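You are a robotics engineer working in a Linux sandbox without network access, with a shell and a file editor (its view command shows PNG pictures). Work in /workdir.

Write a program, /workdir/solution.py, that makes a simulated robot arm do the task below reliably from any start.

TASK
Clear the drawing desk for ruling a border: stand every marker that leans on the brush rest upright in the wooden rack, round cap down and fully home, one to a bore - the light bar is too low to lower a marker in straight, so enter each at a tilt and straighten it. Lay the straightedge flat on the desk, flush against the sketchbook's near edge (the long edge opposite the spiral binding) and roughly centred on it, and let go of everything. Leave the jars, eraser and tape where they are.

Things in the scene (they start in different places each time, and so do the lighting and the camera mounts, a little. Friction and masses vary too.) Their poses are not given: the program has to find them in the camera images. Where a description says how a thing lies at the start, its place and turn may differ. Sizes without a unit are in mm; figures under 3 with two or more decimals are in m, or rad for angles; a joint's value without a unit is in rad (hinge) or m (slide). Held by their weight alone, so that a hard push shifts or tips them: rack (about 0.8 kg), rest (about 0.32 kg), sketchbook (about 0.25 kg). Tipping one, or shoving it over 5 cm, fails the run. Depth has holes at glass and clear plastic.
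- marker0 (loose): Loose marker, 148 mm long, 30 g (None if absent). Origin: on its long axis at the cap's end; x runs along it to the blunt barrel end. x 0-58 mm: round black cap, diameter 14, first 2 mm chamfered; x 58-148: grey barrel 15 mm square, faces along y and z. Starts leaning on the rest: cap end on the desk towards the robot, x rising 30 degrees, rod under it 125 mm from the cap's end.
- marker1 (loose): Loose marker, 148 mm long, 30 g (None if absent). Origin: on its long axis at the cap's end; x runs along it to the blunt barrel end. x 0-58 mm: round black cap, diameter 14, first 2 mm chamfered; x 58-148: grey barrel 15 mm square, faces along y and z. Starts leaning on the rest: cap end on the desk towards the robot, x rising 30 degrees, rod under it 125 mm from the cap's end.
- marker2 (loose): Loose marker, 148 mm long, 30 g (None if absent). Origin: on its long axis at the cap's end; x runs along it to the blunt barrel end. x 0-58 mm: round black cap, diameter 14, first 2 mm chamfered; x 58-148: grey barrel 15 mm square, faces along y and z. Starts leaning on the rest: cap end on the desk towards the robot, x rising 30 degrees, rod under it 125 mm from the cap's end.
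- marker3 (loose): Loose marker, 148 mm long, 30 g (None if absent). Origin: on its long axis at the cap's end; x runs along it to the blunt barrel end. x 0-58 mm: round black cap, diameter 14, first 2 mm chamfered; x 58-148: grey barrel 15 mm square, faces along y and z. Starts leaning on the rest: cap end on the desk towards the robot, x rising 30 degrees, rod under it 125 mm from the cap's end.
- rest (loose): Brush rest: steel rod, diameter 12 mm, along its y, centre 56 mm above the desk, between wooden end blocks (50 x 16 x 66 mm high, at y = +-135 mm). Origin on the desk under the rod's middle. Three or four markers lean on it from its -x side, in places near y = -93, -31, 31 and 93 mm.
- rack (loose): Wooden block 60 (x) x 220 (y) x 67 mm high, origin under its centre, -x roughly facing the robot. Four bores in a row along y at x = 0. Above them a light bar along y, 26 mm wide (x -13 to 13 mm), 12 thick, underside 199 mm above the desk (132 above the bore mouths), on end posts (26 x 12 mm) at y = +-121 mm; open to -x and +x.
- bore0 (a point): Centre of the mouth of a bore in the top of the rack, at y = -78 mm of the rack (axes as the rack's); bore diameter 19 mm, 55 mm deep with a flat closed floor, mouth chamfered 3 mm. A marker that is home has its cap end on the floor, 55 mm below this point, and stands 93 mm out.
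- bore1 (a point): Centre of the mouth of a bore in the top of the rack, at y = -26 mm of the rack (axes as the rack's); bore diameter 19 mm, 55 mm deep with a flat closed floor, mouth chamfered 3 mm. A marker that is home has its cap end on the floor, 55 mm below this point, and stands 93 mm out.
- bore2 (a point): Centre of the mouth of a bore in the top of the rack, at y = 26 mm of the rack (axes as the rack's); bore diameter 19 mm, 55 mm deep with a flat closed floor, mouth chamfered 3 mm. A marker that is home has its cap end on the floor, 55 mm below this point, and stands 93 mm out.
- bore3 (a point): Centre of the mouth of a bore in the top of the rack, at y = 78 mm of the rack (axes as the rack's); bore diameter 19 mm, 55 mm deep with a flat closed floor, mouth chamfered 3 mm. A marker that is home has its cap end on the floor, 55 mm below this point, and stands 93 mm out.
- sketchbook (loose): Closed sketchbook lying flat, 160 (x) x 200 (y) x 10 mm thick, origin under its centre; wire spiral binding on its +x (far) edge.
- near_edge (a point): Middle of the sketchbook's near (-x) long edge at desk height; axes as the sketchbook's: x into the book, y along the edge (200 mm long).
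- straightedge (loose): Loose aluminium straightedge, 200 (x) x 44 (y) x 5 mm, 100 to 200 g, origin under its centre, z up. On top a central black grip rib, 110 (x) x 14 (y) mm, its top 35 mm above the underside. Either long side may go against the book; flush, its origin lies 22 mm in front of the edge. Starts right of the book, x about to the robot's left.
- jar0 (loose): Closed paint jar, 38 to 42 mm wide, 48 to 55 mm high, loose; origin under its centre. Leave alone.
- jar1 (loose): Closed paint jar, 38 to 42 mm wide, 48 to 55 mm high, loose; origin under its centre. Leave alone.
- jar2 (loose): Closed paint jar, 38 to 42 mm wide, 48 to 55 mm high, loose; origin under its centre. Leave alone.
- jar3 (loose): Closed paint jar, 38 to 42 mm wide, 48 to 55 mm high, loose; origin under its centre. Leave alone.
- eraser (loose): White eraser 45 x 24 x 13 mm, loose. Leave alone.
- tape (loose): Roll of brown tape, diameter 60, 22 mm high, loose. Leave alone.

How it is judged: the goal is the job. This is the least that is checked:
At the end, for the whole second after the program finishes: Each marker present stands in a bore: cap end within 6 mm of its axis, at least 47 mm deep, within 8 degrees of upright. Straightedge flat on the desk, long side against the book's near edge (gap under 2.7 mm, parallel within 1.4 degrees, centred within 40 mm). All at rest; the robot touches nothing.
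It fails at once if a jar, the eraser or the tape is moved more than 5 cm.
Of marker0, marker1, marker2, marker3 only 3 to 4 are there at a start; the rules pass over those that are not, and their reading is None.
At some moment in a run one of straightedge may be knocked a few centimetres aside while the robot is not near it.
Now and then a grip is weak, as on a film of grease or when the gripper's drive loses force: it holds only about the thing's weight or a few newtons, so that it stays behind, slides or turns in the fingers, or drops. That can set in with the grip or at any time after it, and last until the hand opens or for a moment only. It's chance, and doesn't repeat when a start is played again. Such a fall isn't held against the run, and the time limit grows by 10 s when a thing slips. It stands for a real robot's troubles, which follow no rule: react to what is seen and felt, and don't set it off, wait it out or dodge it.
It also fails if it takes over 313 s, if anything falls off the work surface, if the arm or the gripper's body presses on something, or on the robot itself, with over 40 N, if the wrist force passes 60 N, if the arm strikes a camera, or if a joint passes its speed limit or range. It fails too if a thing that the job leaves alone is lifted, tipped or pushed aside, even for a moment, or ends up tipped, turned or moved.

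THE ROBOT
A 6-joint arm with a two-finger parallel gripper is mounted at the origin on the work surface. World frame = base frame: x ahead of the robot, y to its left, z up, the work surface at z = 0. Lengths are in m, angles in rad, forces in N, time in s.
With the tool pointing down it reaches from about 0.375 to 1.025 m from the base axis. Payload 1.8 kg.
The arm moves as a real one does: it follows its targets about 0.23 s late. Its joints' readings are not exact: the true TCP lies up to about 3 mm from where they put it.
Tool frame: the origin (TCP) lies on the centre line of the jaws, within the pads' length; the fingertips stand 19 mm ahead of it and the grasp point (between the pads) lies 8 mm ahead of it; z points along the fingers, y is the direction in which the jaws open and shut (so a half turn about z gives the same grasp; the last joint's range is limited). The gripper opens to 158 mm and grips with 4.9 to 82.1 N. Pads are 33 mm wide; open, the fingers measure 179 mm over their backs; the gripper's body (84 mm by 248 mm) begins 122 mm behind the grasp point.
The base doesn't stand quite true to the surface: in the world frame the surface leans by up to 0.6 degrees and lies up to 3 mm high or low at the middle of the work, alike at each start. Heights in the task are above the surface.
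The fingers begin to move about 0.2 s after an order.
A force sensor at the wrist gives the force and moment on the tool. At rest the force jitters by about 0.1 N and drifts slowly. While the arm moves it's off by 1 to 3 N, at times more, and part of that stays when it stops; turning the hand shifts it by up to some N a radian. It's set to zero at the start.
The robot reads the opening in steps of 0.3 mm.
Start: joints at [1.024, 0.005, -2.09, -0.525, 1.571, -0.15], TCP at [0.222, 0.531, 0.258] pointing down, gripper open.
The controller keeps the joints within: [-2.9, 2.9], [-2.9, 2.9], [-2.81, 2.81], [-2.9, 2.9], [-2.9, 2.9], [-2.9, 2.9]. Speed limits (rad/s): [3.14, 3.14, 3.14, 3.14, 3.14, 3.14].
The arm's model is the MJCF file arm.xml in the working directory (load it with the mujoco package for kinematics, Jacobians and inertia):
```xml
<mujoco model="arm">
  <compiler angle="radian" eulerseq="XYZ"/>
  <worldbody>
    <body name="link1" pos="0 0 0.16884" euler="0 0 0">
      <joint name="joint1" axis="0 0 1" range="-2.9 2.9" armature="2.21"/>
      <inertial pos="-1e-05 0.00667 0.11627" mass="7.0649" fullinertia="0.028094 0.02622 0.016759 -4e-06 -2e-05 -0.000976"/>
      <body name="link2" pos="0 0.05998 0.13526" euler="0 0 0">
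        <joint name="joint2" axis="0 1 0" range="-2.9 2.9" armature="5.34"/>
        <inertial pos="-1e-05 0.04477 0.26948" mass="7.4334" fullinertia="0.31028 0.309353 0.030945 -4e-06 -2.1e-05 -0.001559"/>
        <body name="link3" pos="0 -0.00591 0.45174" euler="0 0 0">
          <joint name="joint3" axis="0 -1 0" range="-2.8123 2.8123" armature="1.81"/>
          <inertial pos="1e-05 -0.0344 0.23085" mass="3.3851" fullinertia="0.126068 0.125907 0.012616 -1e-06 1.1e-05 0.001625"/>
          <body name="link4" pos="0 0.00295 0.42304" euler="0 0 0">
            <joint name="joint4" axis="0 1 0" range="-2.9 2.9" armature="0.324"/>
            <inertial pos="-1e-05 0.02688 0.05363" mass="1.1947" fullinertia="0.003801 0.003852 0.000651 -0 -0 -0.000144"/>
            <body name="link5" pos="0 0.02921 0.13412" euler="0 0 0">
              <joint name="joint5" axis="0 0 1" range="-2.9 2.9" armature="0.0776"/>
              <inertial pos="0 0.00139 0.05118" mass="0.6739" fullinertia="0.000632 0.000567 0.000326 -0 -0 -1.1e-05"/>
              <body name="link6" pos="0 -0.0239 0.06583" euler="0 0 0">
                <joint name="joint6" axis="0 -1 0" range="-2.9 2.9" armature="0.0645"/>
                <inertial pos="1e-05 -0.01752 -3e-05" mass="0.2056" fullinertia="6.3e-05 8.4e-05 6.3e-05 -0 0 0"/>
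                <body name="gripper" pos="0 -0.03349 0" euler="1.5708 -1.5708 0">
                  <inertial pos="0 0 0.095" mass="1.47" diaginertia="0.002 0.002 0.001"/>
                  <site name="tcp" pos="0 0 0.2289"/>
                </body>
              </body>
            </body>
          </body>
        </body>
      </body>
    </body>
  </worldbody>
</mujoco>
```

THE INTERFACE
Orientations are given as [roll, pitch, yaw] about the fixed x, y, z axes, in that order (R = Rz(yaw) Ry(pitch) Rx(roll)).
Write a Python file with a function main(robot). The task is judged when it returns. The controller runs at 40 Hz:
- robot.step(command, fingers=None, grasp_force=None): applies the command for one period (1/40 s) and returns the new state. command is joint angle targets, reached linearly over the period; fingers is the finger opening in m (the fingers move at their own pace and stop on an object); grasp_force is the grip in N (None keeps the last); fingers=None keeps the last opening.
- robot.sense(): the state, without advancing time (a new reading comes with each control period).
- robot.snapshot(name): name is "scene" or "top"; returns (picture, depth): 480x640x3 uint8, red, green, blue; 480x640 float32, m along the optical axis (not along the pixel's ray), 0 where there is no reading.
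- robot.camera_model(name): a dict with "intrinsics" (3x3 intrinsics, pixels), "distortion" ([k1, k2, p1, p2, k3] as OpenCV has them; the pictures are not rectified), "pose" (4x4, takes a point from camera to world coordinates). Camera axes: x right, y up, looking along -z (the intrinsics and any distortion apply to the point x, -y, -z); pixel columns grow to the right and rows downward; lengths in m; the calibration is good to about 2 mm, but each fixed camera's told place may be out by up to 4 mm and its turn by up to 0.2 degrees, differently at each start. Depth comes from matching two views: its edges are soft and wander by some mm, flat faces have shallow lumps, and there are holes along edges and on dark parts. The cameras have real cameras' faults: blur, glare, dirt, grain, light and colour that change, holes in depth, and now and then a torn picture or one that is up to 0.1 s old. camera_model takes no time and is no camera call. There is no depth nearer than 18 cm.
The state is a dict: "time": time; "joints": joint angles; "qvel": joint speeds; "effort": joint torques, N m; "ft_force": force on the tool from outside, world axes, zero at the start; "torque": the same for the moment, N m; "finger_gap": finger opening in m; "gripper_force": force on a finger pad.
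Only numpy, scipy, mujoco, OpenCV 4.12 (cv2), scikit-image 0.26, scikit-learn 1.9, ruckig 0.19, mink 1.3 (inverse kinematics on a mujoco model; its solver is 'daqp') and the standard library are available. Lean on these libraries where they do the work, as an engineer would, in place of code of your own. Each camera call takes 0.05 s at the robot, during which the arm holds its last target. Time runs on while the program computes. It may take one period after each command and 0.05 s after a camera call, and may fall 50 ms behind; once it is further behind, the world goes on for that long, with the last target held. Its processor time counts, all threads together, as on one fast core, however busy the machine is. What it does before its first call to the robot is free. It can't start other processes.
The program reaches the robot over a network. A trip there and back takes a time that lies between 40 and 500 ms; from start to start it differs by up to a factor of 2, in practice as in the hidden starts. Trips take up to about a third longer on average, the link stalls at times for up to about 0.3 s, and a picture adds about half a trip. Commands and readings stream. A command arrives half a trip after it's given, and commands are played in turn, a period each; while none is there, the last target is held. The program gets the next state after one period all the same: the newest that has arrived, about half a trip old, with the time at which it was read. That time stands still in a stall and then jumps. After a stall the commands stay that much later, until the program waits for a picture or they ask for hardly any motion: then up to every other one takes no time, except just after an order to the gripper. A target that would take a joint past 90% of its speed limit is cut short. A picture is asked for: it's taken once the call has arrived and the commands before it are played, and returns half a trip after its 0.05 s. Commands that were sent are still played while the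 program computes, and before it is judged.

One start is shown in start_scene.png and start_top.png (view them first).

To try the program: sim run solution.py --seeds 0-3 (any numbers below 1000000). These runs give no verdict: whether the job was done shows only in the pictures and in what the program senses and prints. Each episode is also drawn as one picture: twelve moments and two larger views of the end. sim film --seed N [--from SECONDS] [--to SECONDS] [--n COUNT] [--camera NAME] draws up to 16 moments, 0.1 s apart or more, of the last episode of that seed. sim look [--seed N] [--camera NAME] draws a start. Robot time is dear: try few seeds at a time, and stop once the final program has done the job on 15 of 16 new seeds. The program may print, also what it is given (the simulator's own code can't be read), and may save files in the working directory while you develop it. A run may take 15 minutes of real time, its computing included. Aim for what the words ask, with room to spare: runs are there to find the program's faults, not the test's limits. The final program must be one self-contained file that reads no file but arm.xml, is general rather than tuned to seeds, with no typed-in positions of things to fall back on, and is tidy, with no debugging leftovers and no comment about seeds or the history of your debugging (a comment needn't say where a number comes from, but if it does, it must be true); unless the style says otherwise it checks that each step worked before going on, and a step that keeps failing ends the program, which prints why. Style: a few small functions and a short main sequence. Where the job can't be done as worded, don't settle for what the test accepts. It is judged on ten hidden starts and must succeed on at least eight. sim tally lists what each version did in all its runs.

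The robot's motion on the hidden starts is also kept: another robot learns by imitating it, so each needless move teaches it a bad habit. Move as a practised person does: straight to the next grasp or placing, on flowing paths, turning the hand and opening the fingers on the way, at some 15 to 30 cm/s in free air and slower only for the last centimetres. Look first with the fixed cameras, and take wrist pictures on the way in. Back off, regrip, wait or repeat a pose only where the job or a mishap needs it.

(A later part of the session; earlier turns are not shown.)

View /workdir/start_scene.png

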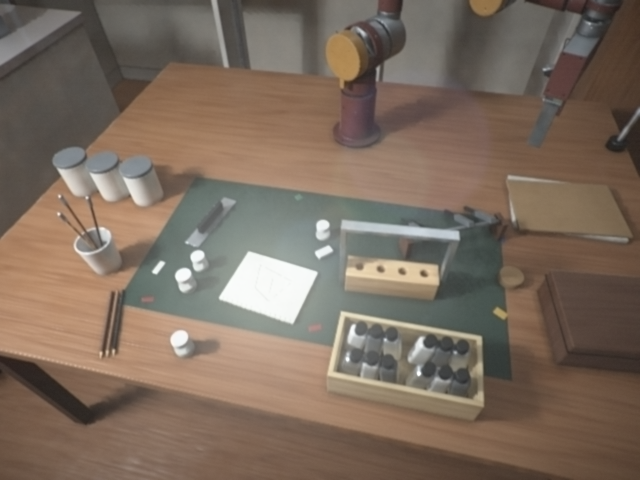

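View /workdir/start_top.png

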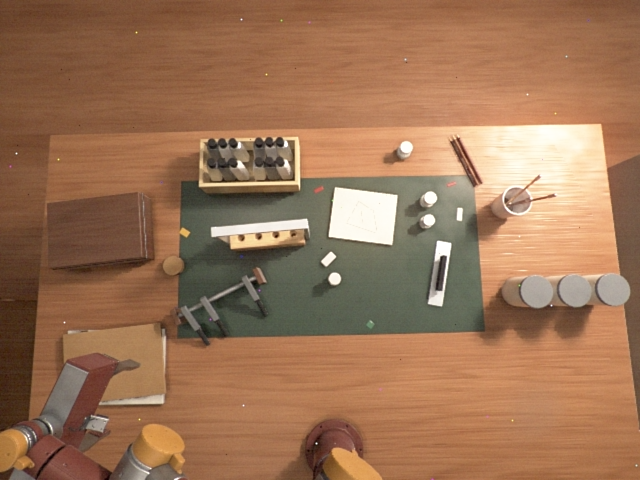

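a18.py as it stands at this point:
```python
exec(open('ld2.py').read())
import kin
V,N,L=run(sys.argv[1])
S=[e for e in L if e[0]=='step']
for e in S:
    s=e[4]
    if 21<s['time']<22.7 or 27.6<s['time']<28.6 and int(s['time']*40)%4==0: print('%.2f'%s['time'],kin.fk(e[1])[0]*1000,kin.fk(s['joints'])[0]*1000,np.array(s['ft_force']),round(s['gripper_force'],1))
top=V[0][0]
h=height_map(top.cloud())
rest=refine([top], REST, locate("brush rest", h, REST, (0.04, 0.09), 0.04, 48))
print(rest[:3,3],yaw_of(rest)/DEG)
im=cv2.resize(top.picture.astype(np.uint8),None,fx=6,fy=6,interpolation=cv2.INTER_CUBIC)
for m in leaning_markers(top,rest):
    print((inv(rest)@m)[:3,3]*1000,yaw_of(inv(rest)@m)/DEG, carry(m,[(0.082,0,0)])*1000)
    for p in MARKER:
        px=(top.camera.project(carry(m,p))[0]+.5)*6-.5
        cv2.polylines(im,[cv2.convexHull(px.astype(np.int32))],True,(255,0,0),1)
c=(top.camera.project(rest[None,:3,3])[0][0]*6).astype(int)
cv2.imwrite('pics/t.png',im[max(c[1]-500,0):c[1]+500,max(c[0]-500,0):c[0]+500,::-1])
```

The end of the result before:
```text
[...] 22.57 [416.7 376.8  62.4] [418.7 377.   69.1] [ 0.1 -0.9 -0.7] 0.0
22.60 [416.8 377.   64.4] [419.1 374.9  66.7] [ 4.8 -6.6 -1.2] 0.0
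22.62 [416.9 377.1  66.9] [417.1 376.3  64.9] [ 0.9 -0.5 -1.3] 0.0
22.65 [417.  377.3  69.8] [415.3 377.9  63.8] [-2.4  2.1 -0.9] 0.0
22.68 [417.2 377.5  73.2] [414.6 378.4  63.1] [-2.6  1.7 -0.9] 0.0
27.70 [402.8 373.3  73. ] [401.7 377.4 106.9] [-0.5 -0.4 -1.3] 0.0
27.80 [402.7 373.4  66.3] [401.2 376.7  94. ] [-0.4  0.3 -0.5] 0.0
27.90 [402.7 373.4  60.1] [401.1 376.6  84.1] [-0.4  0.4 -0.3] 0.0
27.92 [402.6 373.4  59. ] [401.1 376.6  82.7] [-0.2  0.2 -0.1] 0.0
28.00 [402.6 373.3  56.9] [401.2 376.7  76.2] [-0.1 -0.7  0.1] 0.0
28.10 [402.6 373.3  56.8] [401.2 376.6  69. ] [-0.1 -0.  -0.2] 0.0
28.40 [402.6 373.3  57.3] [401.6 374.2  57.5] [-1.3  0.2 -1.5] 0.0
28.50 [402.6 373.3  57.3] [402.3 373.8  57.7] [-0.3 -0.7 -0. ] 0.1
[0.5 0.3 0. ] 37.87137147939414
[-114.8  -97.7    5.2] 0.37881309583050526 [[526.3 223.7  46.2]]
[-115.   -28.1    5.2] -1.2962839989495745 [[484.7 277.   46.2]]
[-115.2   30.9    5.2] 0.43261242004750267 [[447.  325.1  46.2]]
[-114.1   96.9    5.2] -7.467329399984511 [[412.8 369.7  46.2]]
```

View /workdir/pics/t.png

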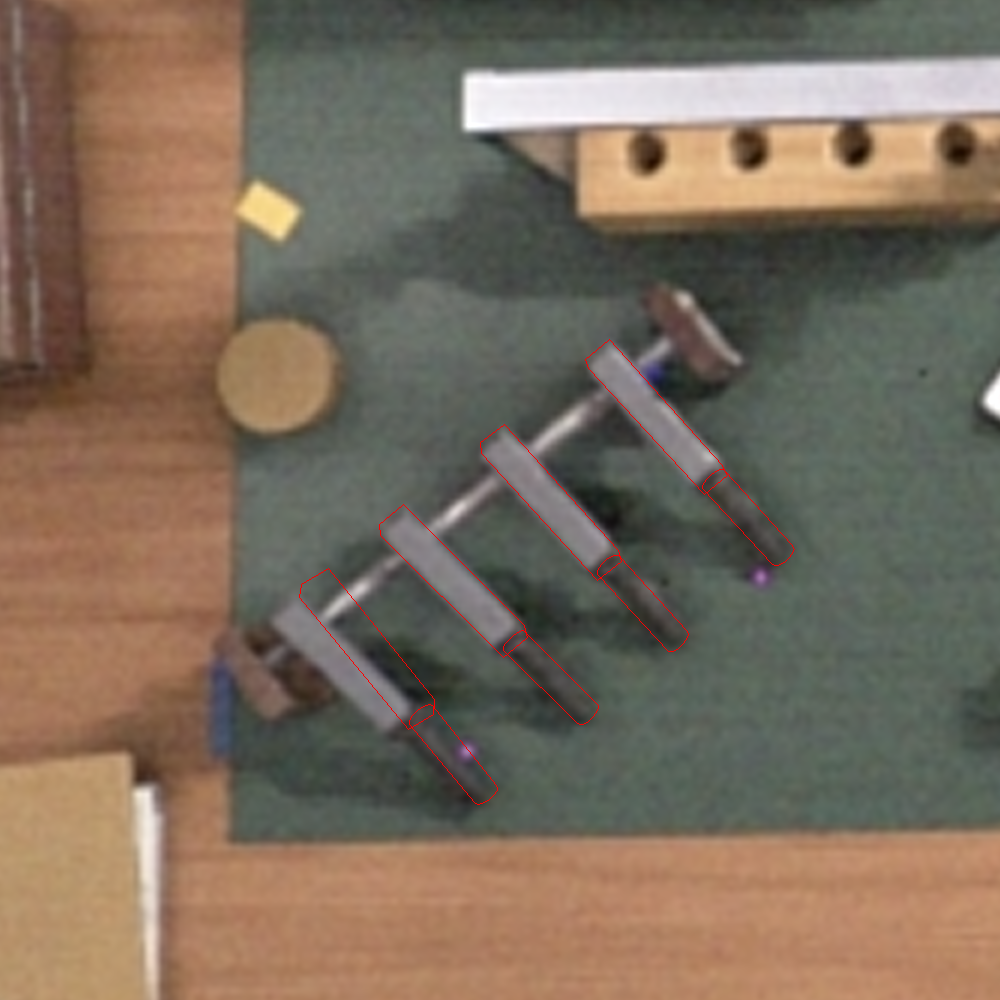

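```bash
cd /workdir; cat >> a18.py <<'E'
d=cv2.transform(top.camera.rays*top.depth[...,None],top.camera.pose[:3])[...,2]
dm=cv2.applyColorMap(np.clip(d*255/0.1,0,255).astype(np.uint8),cv2.COLORMAP_JET);dm[top.depth==0]=0
dm=cv2.resize(dm,None,fx=6,fy=6,interpolation=cv2.INTER_NEAREST)
crop=lambda a:a[max(c[1]-400,0):c[1]+400,max(c[0]-400,0):c[0]+400]
cv2.imwrite('pics/t.png',np.hstack([crop(im)[...,::-1],crop(dm)]))
E
python a18.py 479993 >/dev/null; python -c "
import cv2;print(cv2.imread('pics/film_32_0.png').shape)"
```

View /workdir/pics/t.png

View /workdir/pics/film_32_0.png

```text
(1125, 1200, 3)
```

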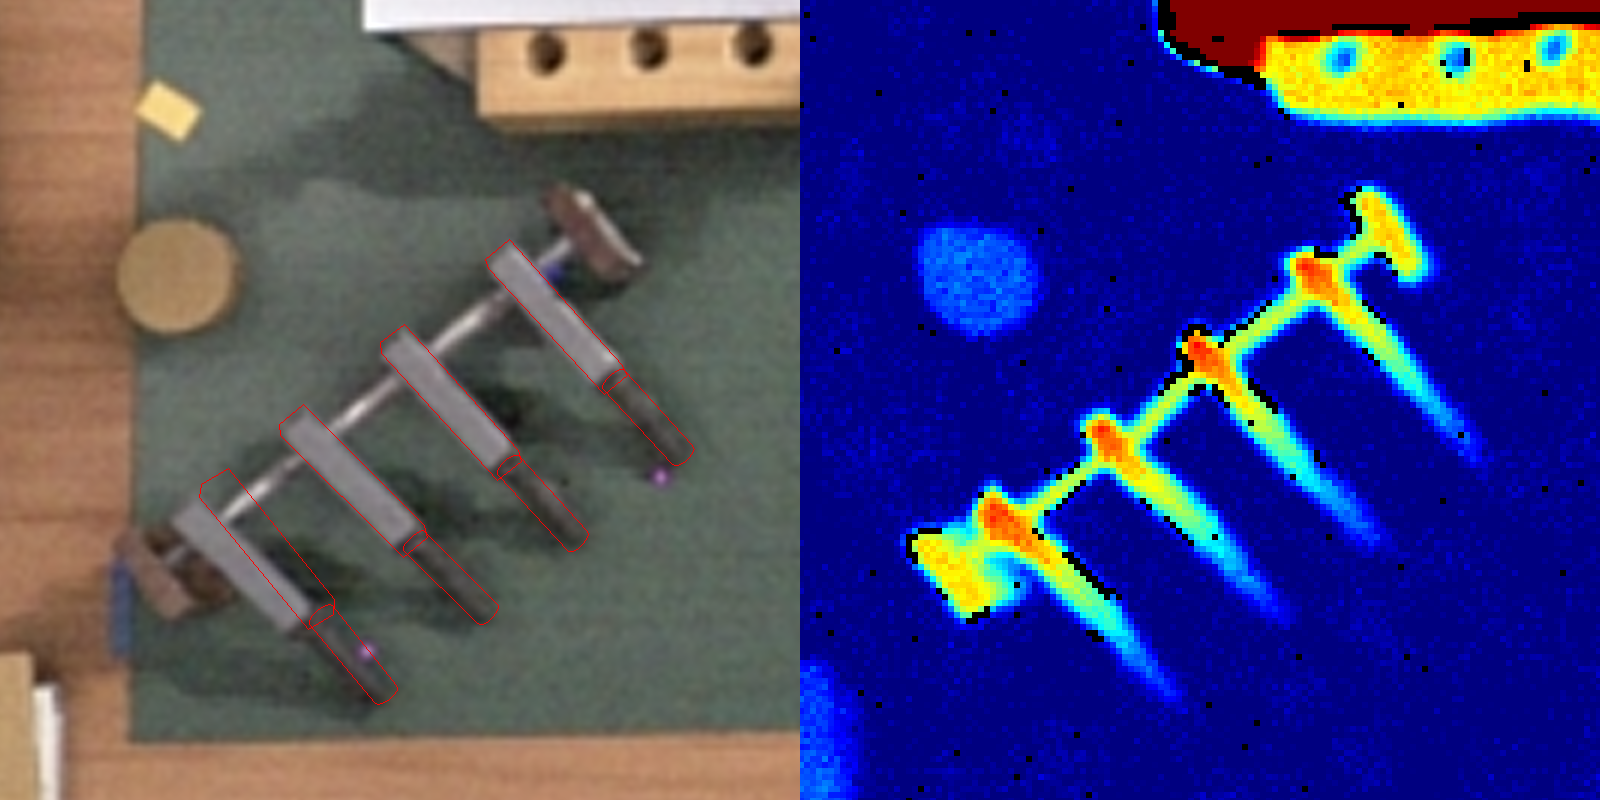

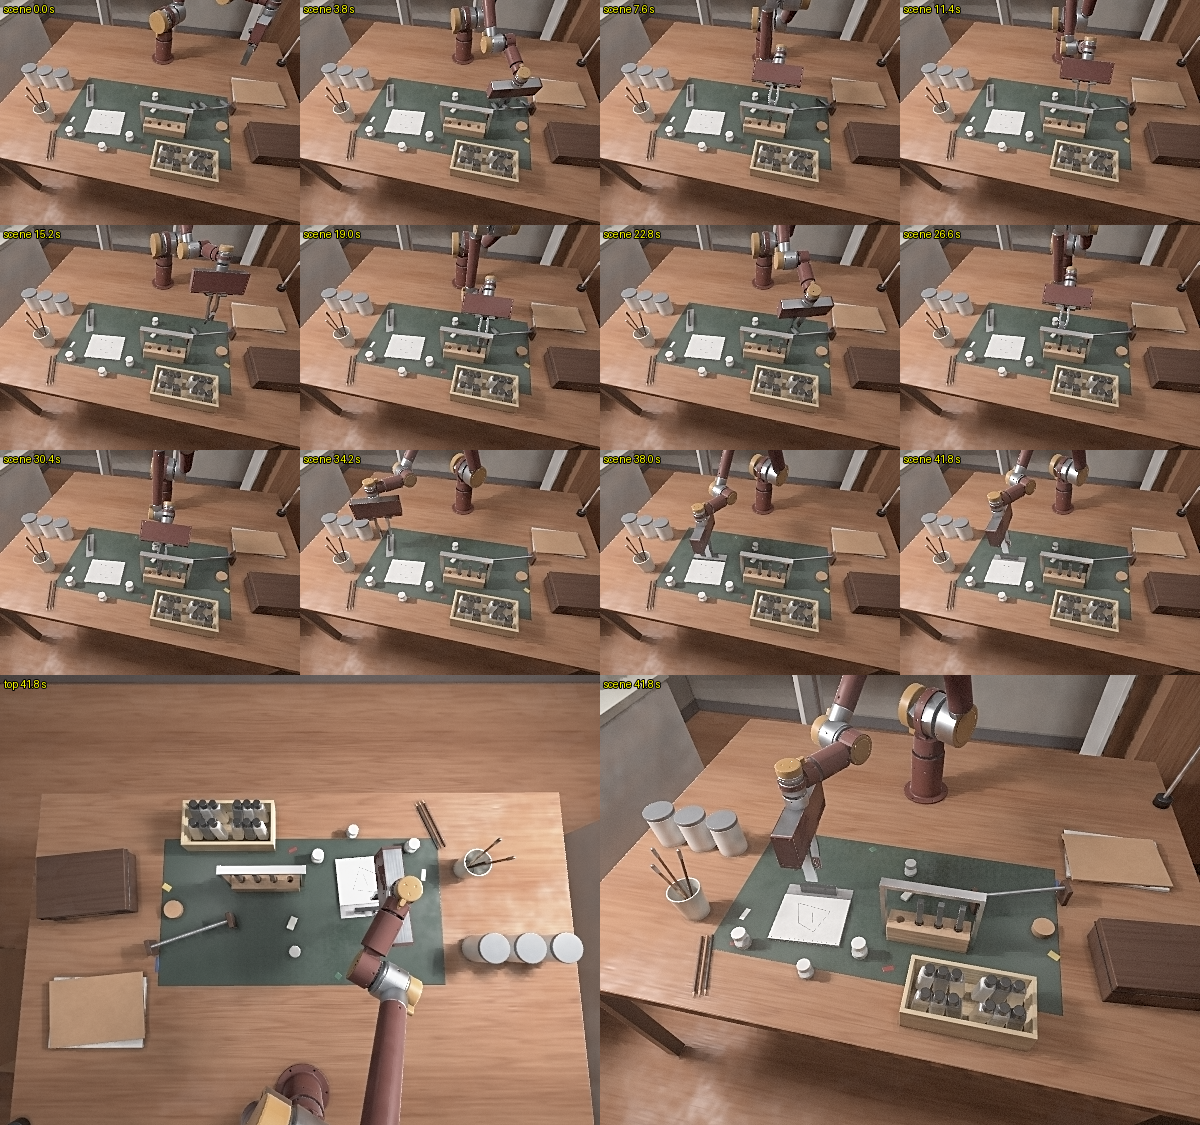

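```bash
cd /workdir; for s in 0 1 2 3 8 9 10 11; do sim film --seed $s --camera top --n 2; done; python -c "
import cv2,glob
for f in sorted(glob.glob('pics/part_*')):print(f,cv2.imread(f).shape)"; ls data/old | head -50
```

```text
picture: /workdir/pics/part_2_0.png
picture: /workdir/pics/part_3_1.png
picture: /workdir/pics/part_4_2.png
picture: /workdir/pics/part_5_3.png
picture: /workdir/pics/part_6_8.png
picture: /workdir/pics/part_7_9.png
picture: /workdir/pics/part_8_10.png
picture: /workdir/pics/part_9_11.png
pics/part_0_8.png (675, 1200, 3)
pics/part_1_100.png (675, 1200, 3)
pics/part_2_0.png (450, 1200, 3)
pics/part_3_1.png (450, 1200, 3)
pics/part_4_2.png (450, 1200, 3)
pics/part_5_3.png (450, 1200, 3)
pics/part_6_8.png (450, 1200, 3)
pics/part_7_9.png (450, 1200, 3)
pics/part_8_10.png (450, 1200, 3)
pics/part_9_11.png (450, 1200, 3)
r_451176.pkl
r_454028.pkl
r_454713.pkl
r_459345.pkl
r_461131.pkl
r_462123.pkl
r_462864.pkl
r_463732.pkl
r_468853.pkl
r_473567.pkl
r_477006.pkl
r_484404.pkl
r_484933.pkl
r_487350.pkl
r_489734.pkl
r_490922.pkl
```

```bash
cd /workdir; cat > ov.py <<'E'
import cv2,sys,numpy as np
o=[]
for f in sys.argv[1:]:
    a=cv2.imread(f,0);s,e=a[:,:600],a[:,600:]
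    im=np.dstack([e,e,s])[90:340,120:500];im=cv2.resize(im,None,fx=2,fy=2);cv2.putText(im,f,(5,20),0,.6,(0,255,255),2);o.append(im)
if len(o)%2:o.append(o[0]*0)
cv2.imwrite('pics/t.png',np.vstack([np.hstack(o[i:i+2]) for i in range(0,len(o),2)]))
E
python ov.py pics/part_{2_0,3_1,4_2,5_3,6_8,7_9,8_10,9_11}.png
```

View /workdir/pics/t.png

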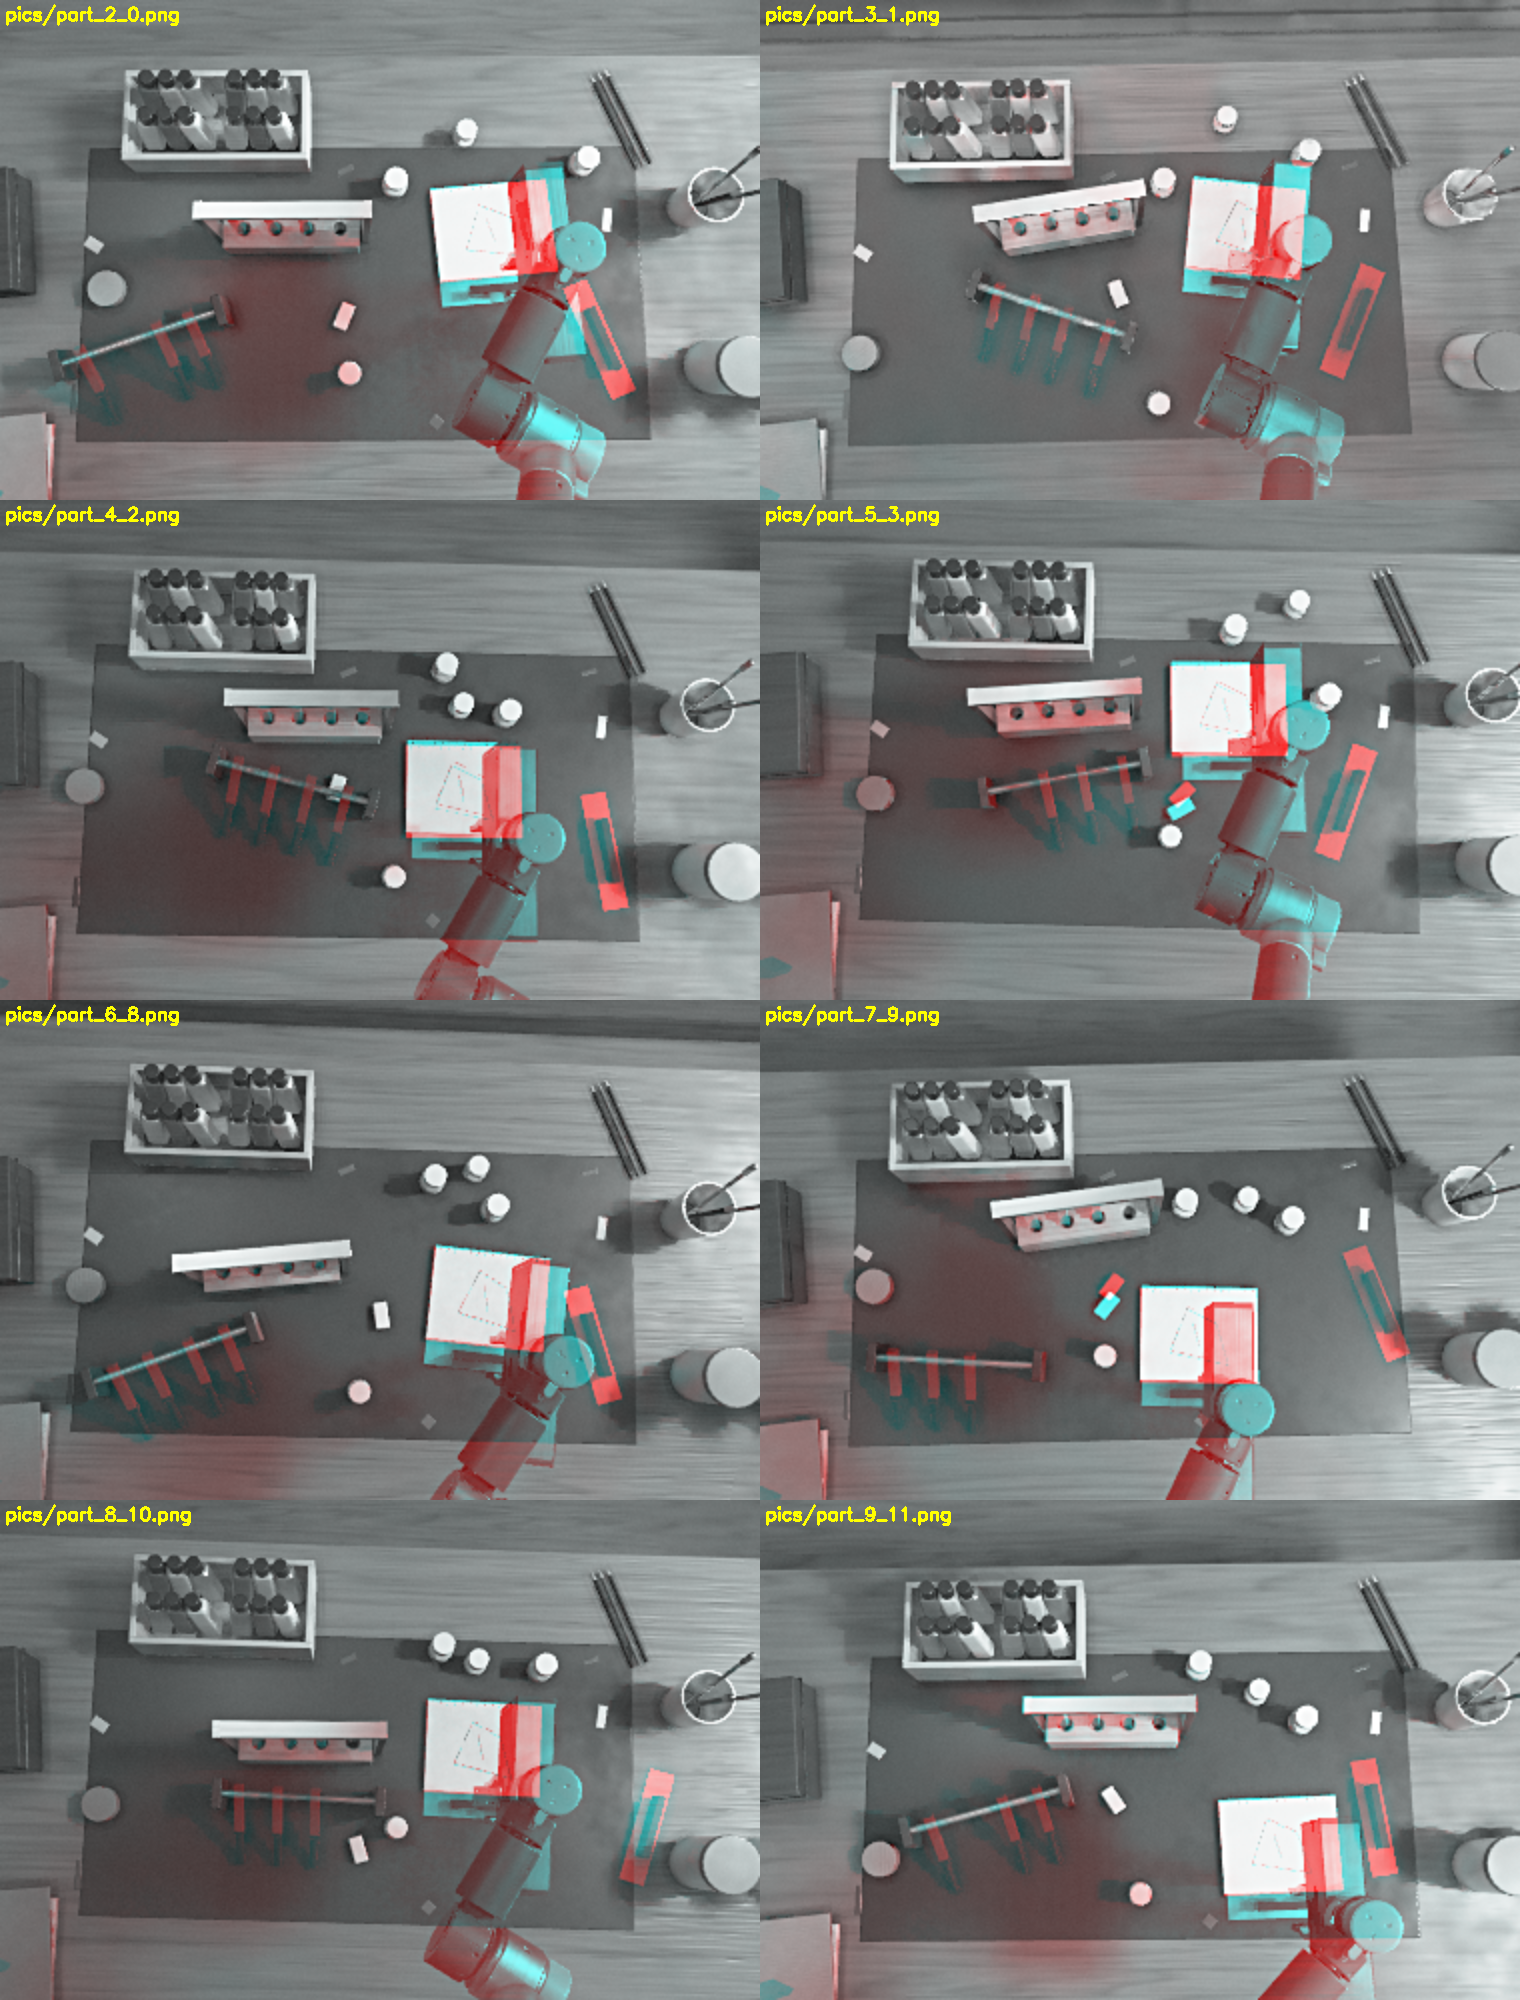

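```bash
cd /workdir; sim film --seed 3 --camera top --from 34 --n 16; sim film --seed 9 --camera top --from 8 --to 40 --n 16
```

View /workdir/pics/part_10_3.png

View /workdir/pics/part_11_9.png

```text
picture: /workdir/pics/part_10_3.png
picture: /workdir/pics/part_11_9.png
```

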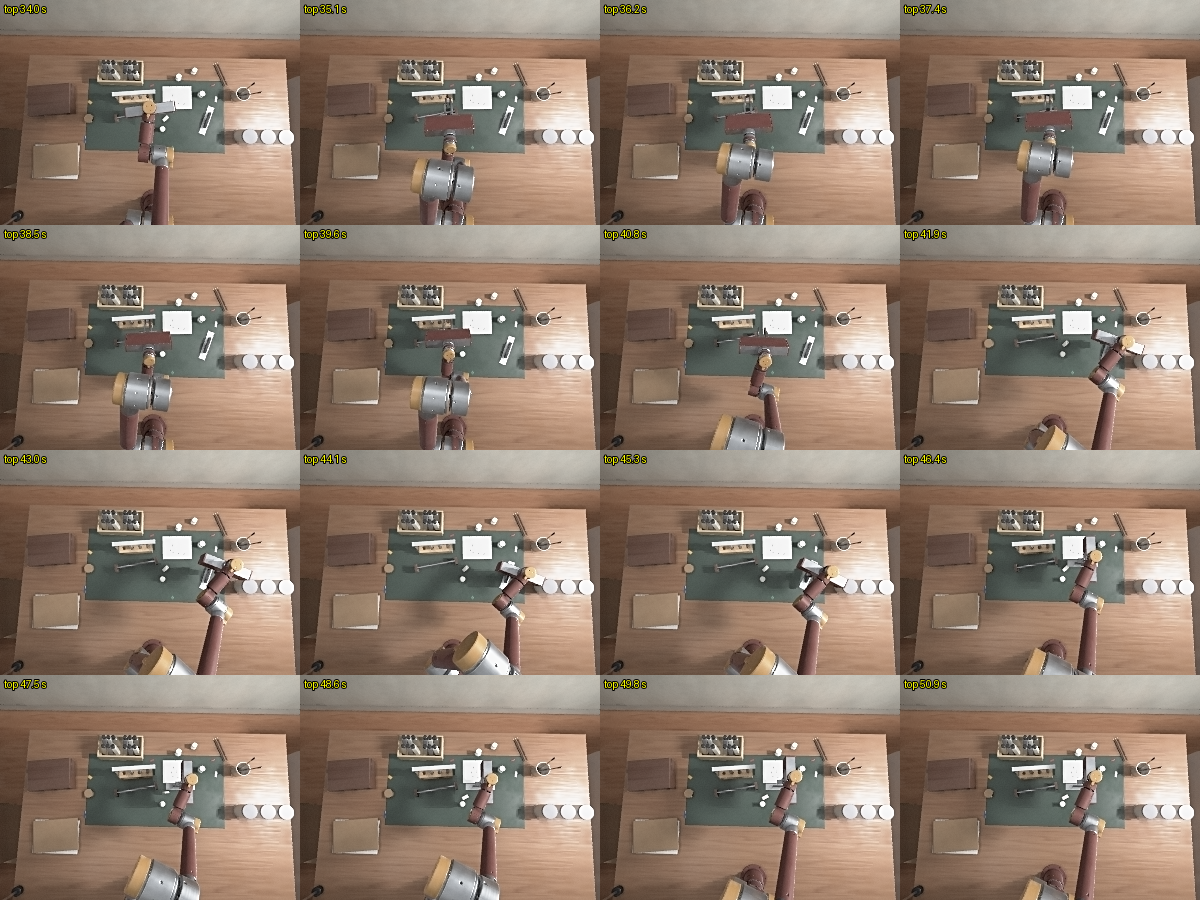

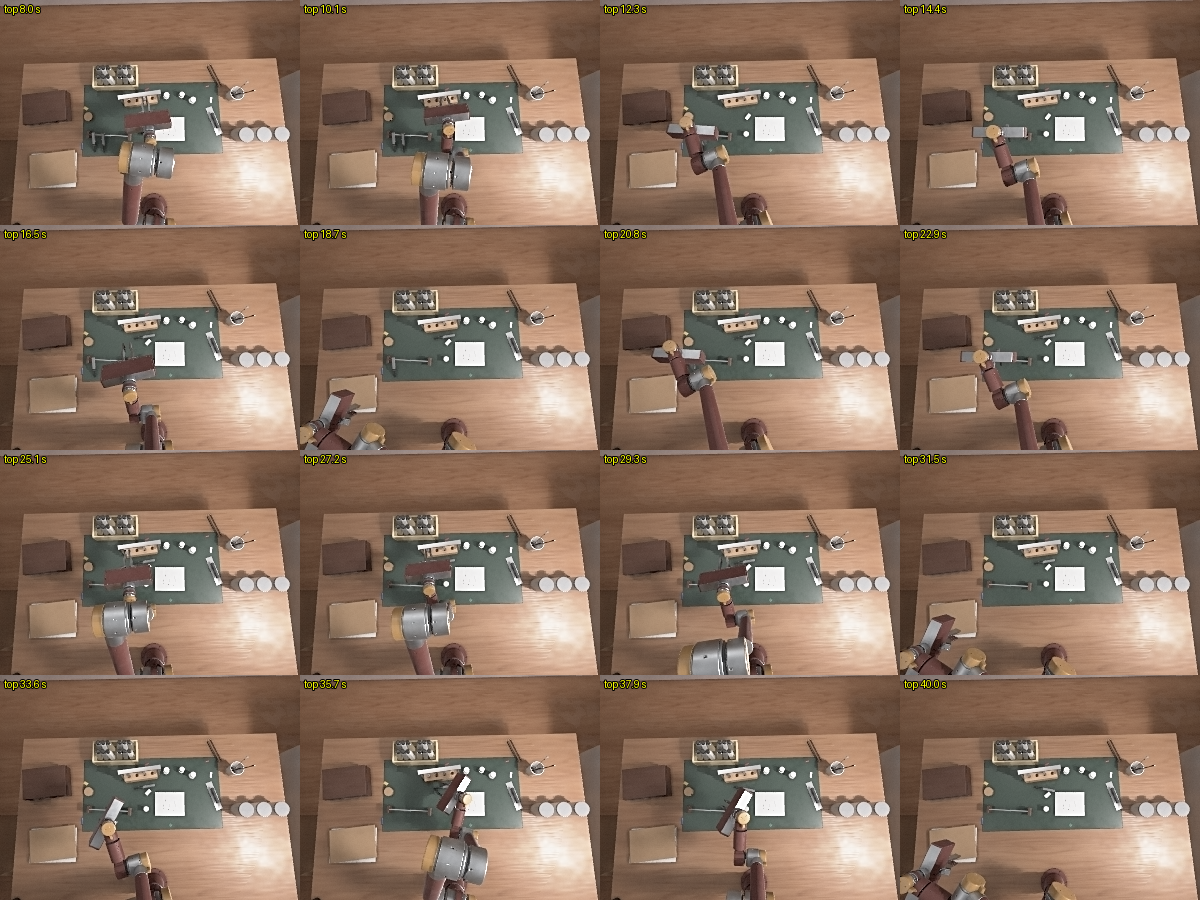

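```bash
cd /workdir; cat off.py; cat t1.py | head -40; cat a15.py; ls -lt data/old
```

```text
import time,pickle,glob,sys;from itertools import pairwise
exec(open('core.py').read())
np.set_printoptions(precision=3,suppress=True,linewidth=170)
def NOTE(**k):
    if 'lean' in k:print('  r%.0f b%d l%.0f'%(k['room']*1e3,k['bore'],k['lean']),end='')
    if 'lift' in k:print('  lift %.3f'%k['lift'],(inv(k['book'])@k['place'])[1,3].round(3),end='')
class Fake:
    def __init__(s,d):s.d=d;s.q=np.array([1.024,.005,-2.09,-.525,1.571,-.15]);s.g=.158;s.Q=[];s.f=0
    def camera_model(s,n):return s.d[n+'_m']
    def snapshot(s,n):return s.d[n][0]
    def sense(s):return dict(joints=s.q,finger_gap=s.g,gripper_force=s.f,ft_force=np.zeros(3))
    def step(s,q,g=None,f=None):
        s.q=q;s.Q.append(q)
        if g is not None:s.g=max(g,.0145)
        if f:s.f=f
        return s.sense()
sight_marker=lambda arm,desk,held:held
_r=route;_f=filled_bores
def route(arm,desk,a,b,held=None):
    l=_r(arm,desk,a,b,held);d=separation(a,l[0][0])[0]+separation(b,l[0][0])[0]-separation(a,b)[0]
    hs=np.vstack([between(x,y,np.linspace(0,1,20)) for x,y in pairwise([a,l[0][0],b])])
    c=[desk.clearance(GRIPPER_BODY,hs),desk.clearance(FINGERS,hs)]+([desk.clearance(MARKER,hs@inv(held))] if held is not None else [])
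    if d>.04 or min(c)<.008:print(' [via %.0f c'%(d*1e3),(np.array(c)*1e3).round(),end=']')
    return l
for f in sorted(glob.glob('data/g_*')):
    filled_bores=_f;r=Fake(pickle.load(open(f,'rb')));arm=Arm(r);t=time.process_time();desk=Desk(r);arm.base=desk.base;t1=time.process_time()
    print(len(desk.leaning),desk.filled,len(desk.obstacles),end='')
    try:
        stand_markers(arm,desk)
        n=len(desk.filled);calls=[]
        filled_bores=lambda *a:[0]*4;_g=ruler_is_flush;it=iter([0,1]);ruler_is_flush=lambda d:next(it)
        place_ruler(arm,desk)
        T=len(r.Q)
        for b in range(4):
          for st in (HOVER,APPROACH,(1,10,12)):
            h=in_bore(desk.rack,b,st)@at(x=GRASP_ALONG)@pitched(-52*DEG)@DOWN
            if arm.reaches([h],.03):
                arm.target=arm.joints_for(h,arm.target);let_go(arm);arm.plan(travel(arm,desk,arm.hand_at(np.array([1.024,.005,-2.09,-.525,1.571,-.15]))))
    except Mishap as e:print(' FAIL',e,end='')
    Q=np.array(r.Q);print('\n      T %.1f cpu %.2f %.2f vmax %.2f'%(len(Q)/40,t1-t,time.process_time()-t1,np.abs(np.diff(Q,axis=0)).max()*40),np.abs(Q).max(0))
import time,pickle,glob,sys
exec(open('p1_geo.py').read()+open('p2_see.py').read())
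np.set_printoptions(precision=1,suppress=True,linewidth=170)
class Fake:
    def __init__(s,d):s.d=d
    def camera_model(s,n):return s.d[n+'_m']
    def snapshot(s,n):return s.d[n][0]
def draw(view,things,c,half=(75,55),k=4):
    u=view.camera.project(np.array(c))[0].round().astype(int)-half
    im=cv2.resize(cv2.getRectSubPix(view.picture,(2*half[0],2*half[1]),(u[0]+half[0]-.5,u[1]+half[1]-.5))[...,::-1],None,fx=k,fy=k,interpolation=cv2.INTER_CUBIC).clip(0,255).astype(np.uint8).copy()
    for parts,pose in things:
        for p in parts:
            px=(view.camera.project(carry(pose,p))[0]-u+.5)*k-.5
            cv2.polylines(im,[(cv2.convexHull(px.astype(np.float32))*16).astype(np.int32)],True,(0,0,255),1,cv2.LINE_AA,4)
    return im
BORES=[cylinder(2,(67,67),12.5,(0,y*1000,0)) for y in BORE_Y]
def dd(a,b):
    d=inv(a)@b;return np.r_[d[:2,3]*1000,yaw_of(d)/DEG]
if __name__=='__main__':
  o=[];o2=[];m0=match;sc=[]
  def match(*a):
    r=m0(*a);sc.append(round(r[1],2));return r
  for f in sorted(glob.glob('data/g_*')):
    r=Fake(pickle.load(open(f,'rb')));t=time.process_time();sc.clear()
    top,scene=V=[Camera(r,n).look() for n in('top','scene')]
    for v in V:v.camera.pose=levelling(desk_plane(v))@v.camera.pose
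    t1=time.process_time()
    H=height_map([top])
    rack0=locate('rack',H,RACK[1:],(.19,.225),.15,24)
    rest0=locate('rest',H,REST,(.04,.09),.04,48)
    book0=locate('book',H,BOOK,(.006,.018),.006,24)
    rul0=locate('r',H,RULER[1:],(.022,.042),.018,88)
    t2=time.process_time()
    rack=refine([top],RACK,rack0);rs=refine([scene],RACK,locate('rack',height_map([scene]),RACK[1:],(.19,.225),.15,24))
    scene.camera.pose=at(*(rack-rs)[:2,3])@scene.camera.pose
    rest=refine([top],REST,rest0);book=refine(V,BOOK,book0);rul=refine(V,RULER,rul0)
    ms=leaning_markers(top,rest);t3=time.process_time()
    print(sc,'t',np.array([t1-t,t2-t1,t3-t2])*1000,'rack',rack[:2,3]*1000,dd(rack0,rack),dd(rack,rs),'rest',dd(rest0,rest))
    print('    hts',[np.nanmedian(v.behind(carry(rack,[[.02,y,.067] for y in np.linspace(-.1,.1,50)]+[[0,y,.211] for y in np.linspace(-.1,.1,50)])).reshape(2,50),axis=1)*1000 for v in V],'    book',dd(book0,book),dd(refine([top],BOOK,book),refine([scene],BOOK,book)),'rul',dd(rul0,rul),dd(refine([top],RULER,rul),refine([scene],RULER,rul)),len(ms))
    th=[(RACK+BORES,rack),(REST,rest),(BOOK,book),(RULER,rul)]+[(MARKER,m) for m in ms]
exec(open('ld2.py').read())
o=[]
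for n in sys.argv[1:]:
    ms,L=pickle.load(open('data/r_%s.pkl'%n,'rb'));S=[e for e in L if e[0]=='snap']
    r=Fake({'top_m':ms['top'],'scene_m':ms['scene'],'top':[S[0][2]],'scene':[S[1][2]]});d=Desk(r);k=0
    for e in L:
        if e[0]=='snap':r.d[e[1]]=[e[2]]
        if e[0]=='note' and 'stray' in e[1] and k<(6 if n=='484933' else 1):
            k+=1;d.survey(d.look());P=d.unexplained()
            try:m=fallen_marker(d.views,P)
            except Mishap as x:print(x);m=e[1]['stray']
            print(n,len(d.leaning),m[:3,3]*1000,(m[:3,0]*100),end='');d.forget(MARKER,m);t=time.process_time();G=stray_grasps(d,m);print(len(G),time.process_time()-t,[(round(g[0]*1e3,1),g[2][:3,3]*1e3,g[1][:3,2]*100,g[3],(way_up(d,g[1],g[2])[0][0]-g[1])[:3,3]*1e3) for g in G[:1]])
            c=carry(m,[.07,0,0]);th=[(MARKER,m)]+[(MARKER,x) for x in d.leaning]
            h=height_map(P);i=((c[:2]-WINDOW[0])/CELL).astype(int);h=np.pad(h,40,constant_values=np.nan)[i[0]+10:i[0]+70,i[1]+10:i[1]+70][::-1,::-1]
            hc=cv2.applyColorMap(np.clip(np.nan_to_num(h)/.1*255,0,255).astype(np.uint8),cv2.COLORMAP_TURBO);hc[np.isnan(h)]=0
            o.append(np.hstack([draw(v,th,c,(40,40),4) for v in d.views]+[cv2.resize(hc,(320,320),interpolation=0)]))
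o+=[o[0]*0]*(len(o)%2)
cv2.imwrite('pics/t.png',np.vstack([np.hstack(o[i:i+2]) for i in range(0,len(o),2)]))
total 647052
-rw-r--r-- 1 agent agent 61519966 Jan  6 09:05 r_459345.pkl
-rw-r--r-- 1 agent agent 52965685 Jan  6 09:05 r_487350.pkl
-rw-r--r-- 1 agent agent 43974326 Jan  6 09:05 r_484404.pkl
-rw-r--r-- 1 agent agent 39681512 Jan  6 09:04 r_473567.pkl
-rw-r--r-- 1 agent agent 44406792 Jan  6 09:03 r_484933.pkl
-rw-r--r-- 1 agent agent 52973052 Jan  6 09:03 r_461131.pkl
-rw-r--r-- 1 agent agent 44225331 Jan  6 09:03 r_489734.pkl
-rw-r--r-- 1 agent agent 48660344 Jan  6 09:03 r_462123.pkl
-rw-r--r-- 1 agent agent 35495833 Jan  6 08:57 r_462864.pkl
-rw-r--r-- 1 agent agent 35543946 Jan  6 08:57 r_451176.pkl
-rw-r--r-- 1 agent agent 30286059 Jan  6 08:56 r_490922.pkl
-rw-r--r-- 1 agent agent 44348424 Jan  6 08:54 r_454713.pkl
-rw-r--r-- 1 agent agent 35499415 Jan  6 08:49 r_454028.pkl
-rw-r--r-- 1 agent agent 30999902 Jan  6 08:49 r_477006.pkl
-rw-r--r-- 1 agent agent 35442445 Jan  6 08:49 r_463732.pkl
-rw-r--r-- 1 agent agent 26531513 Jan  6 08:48 r_468853.pkl
```

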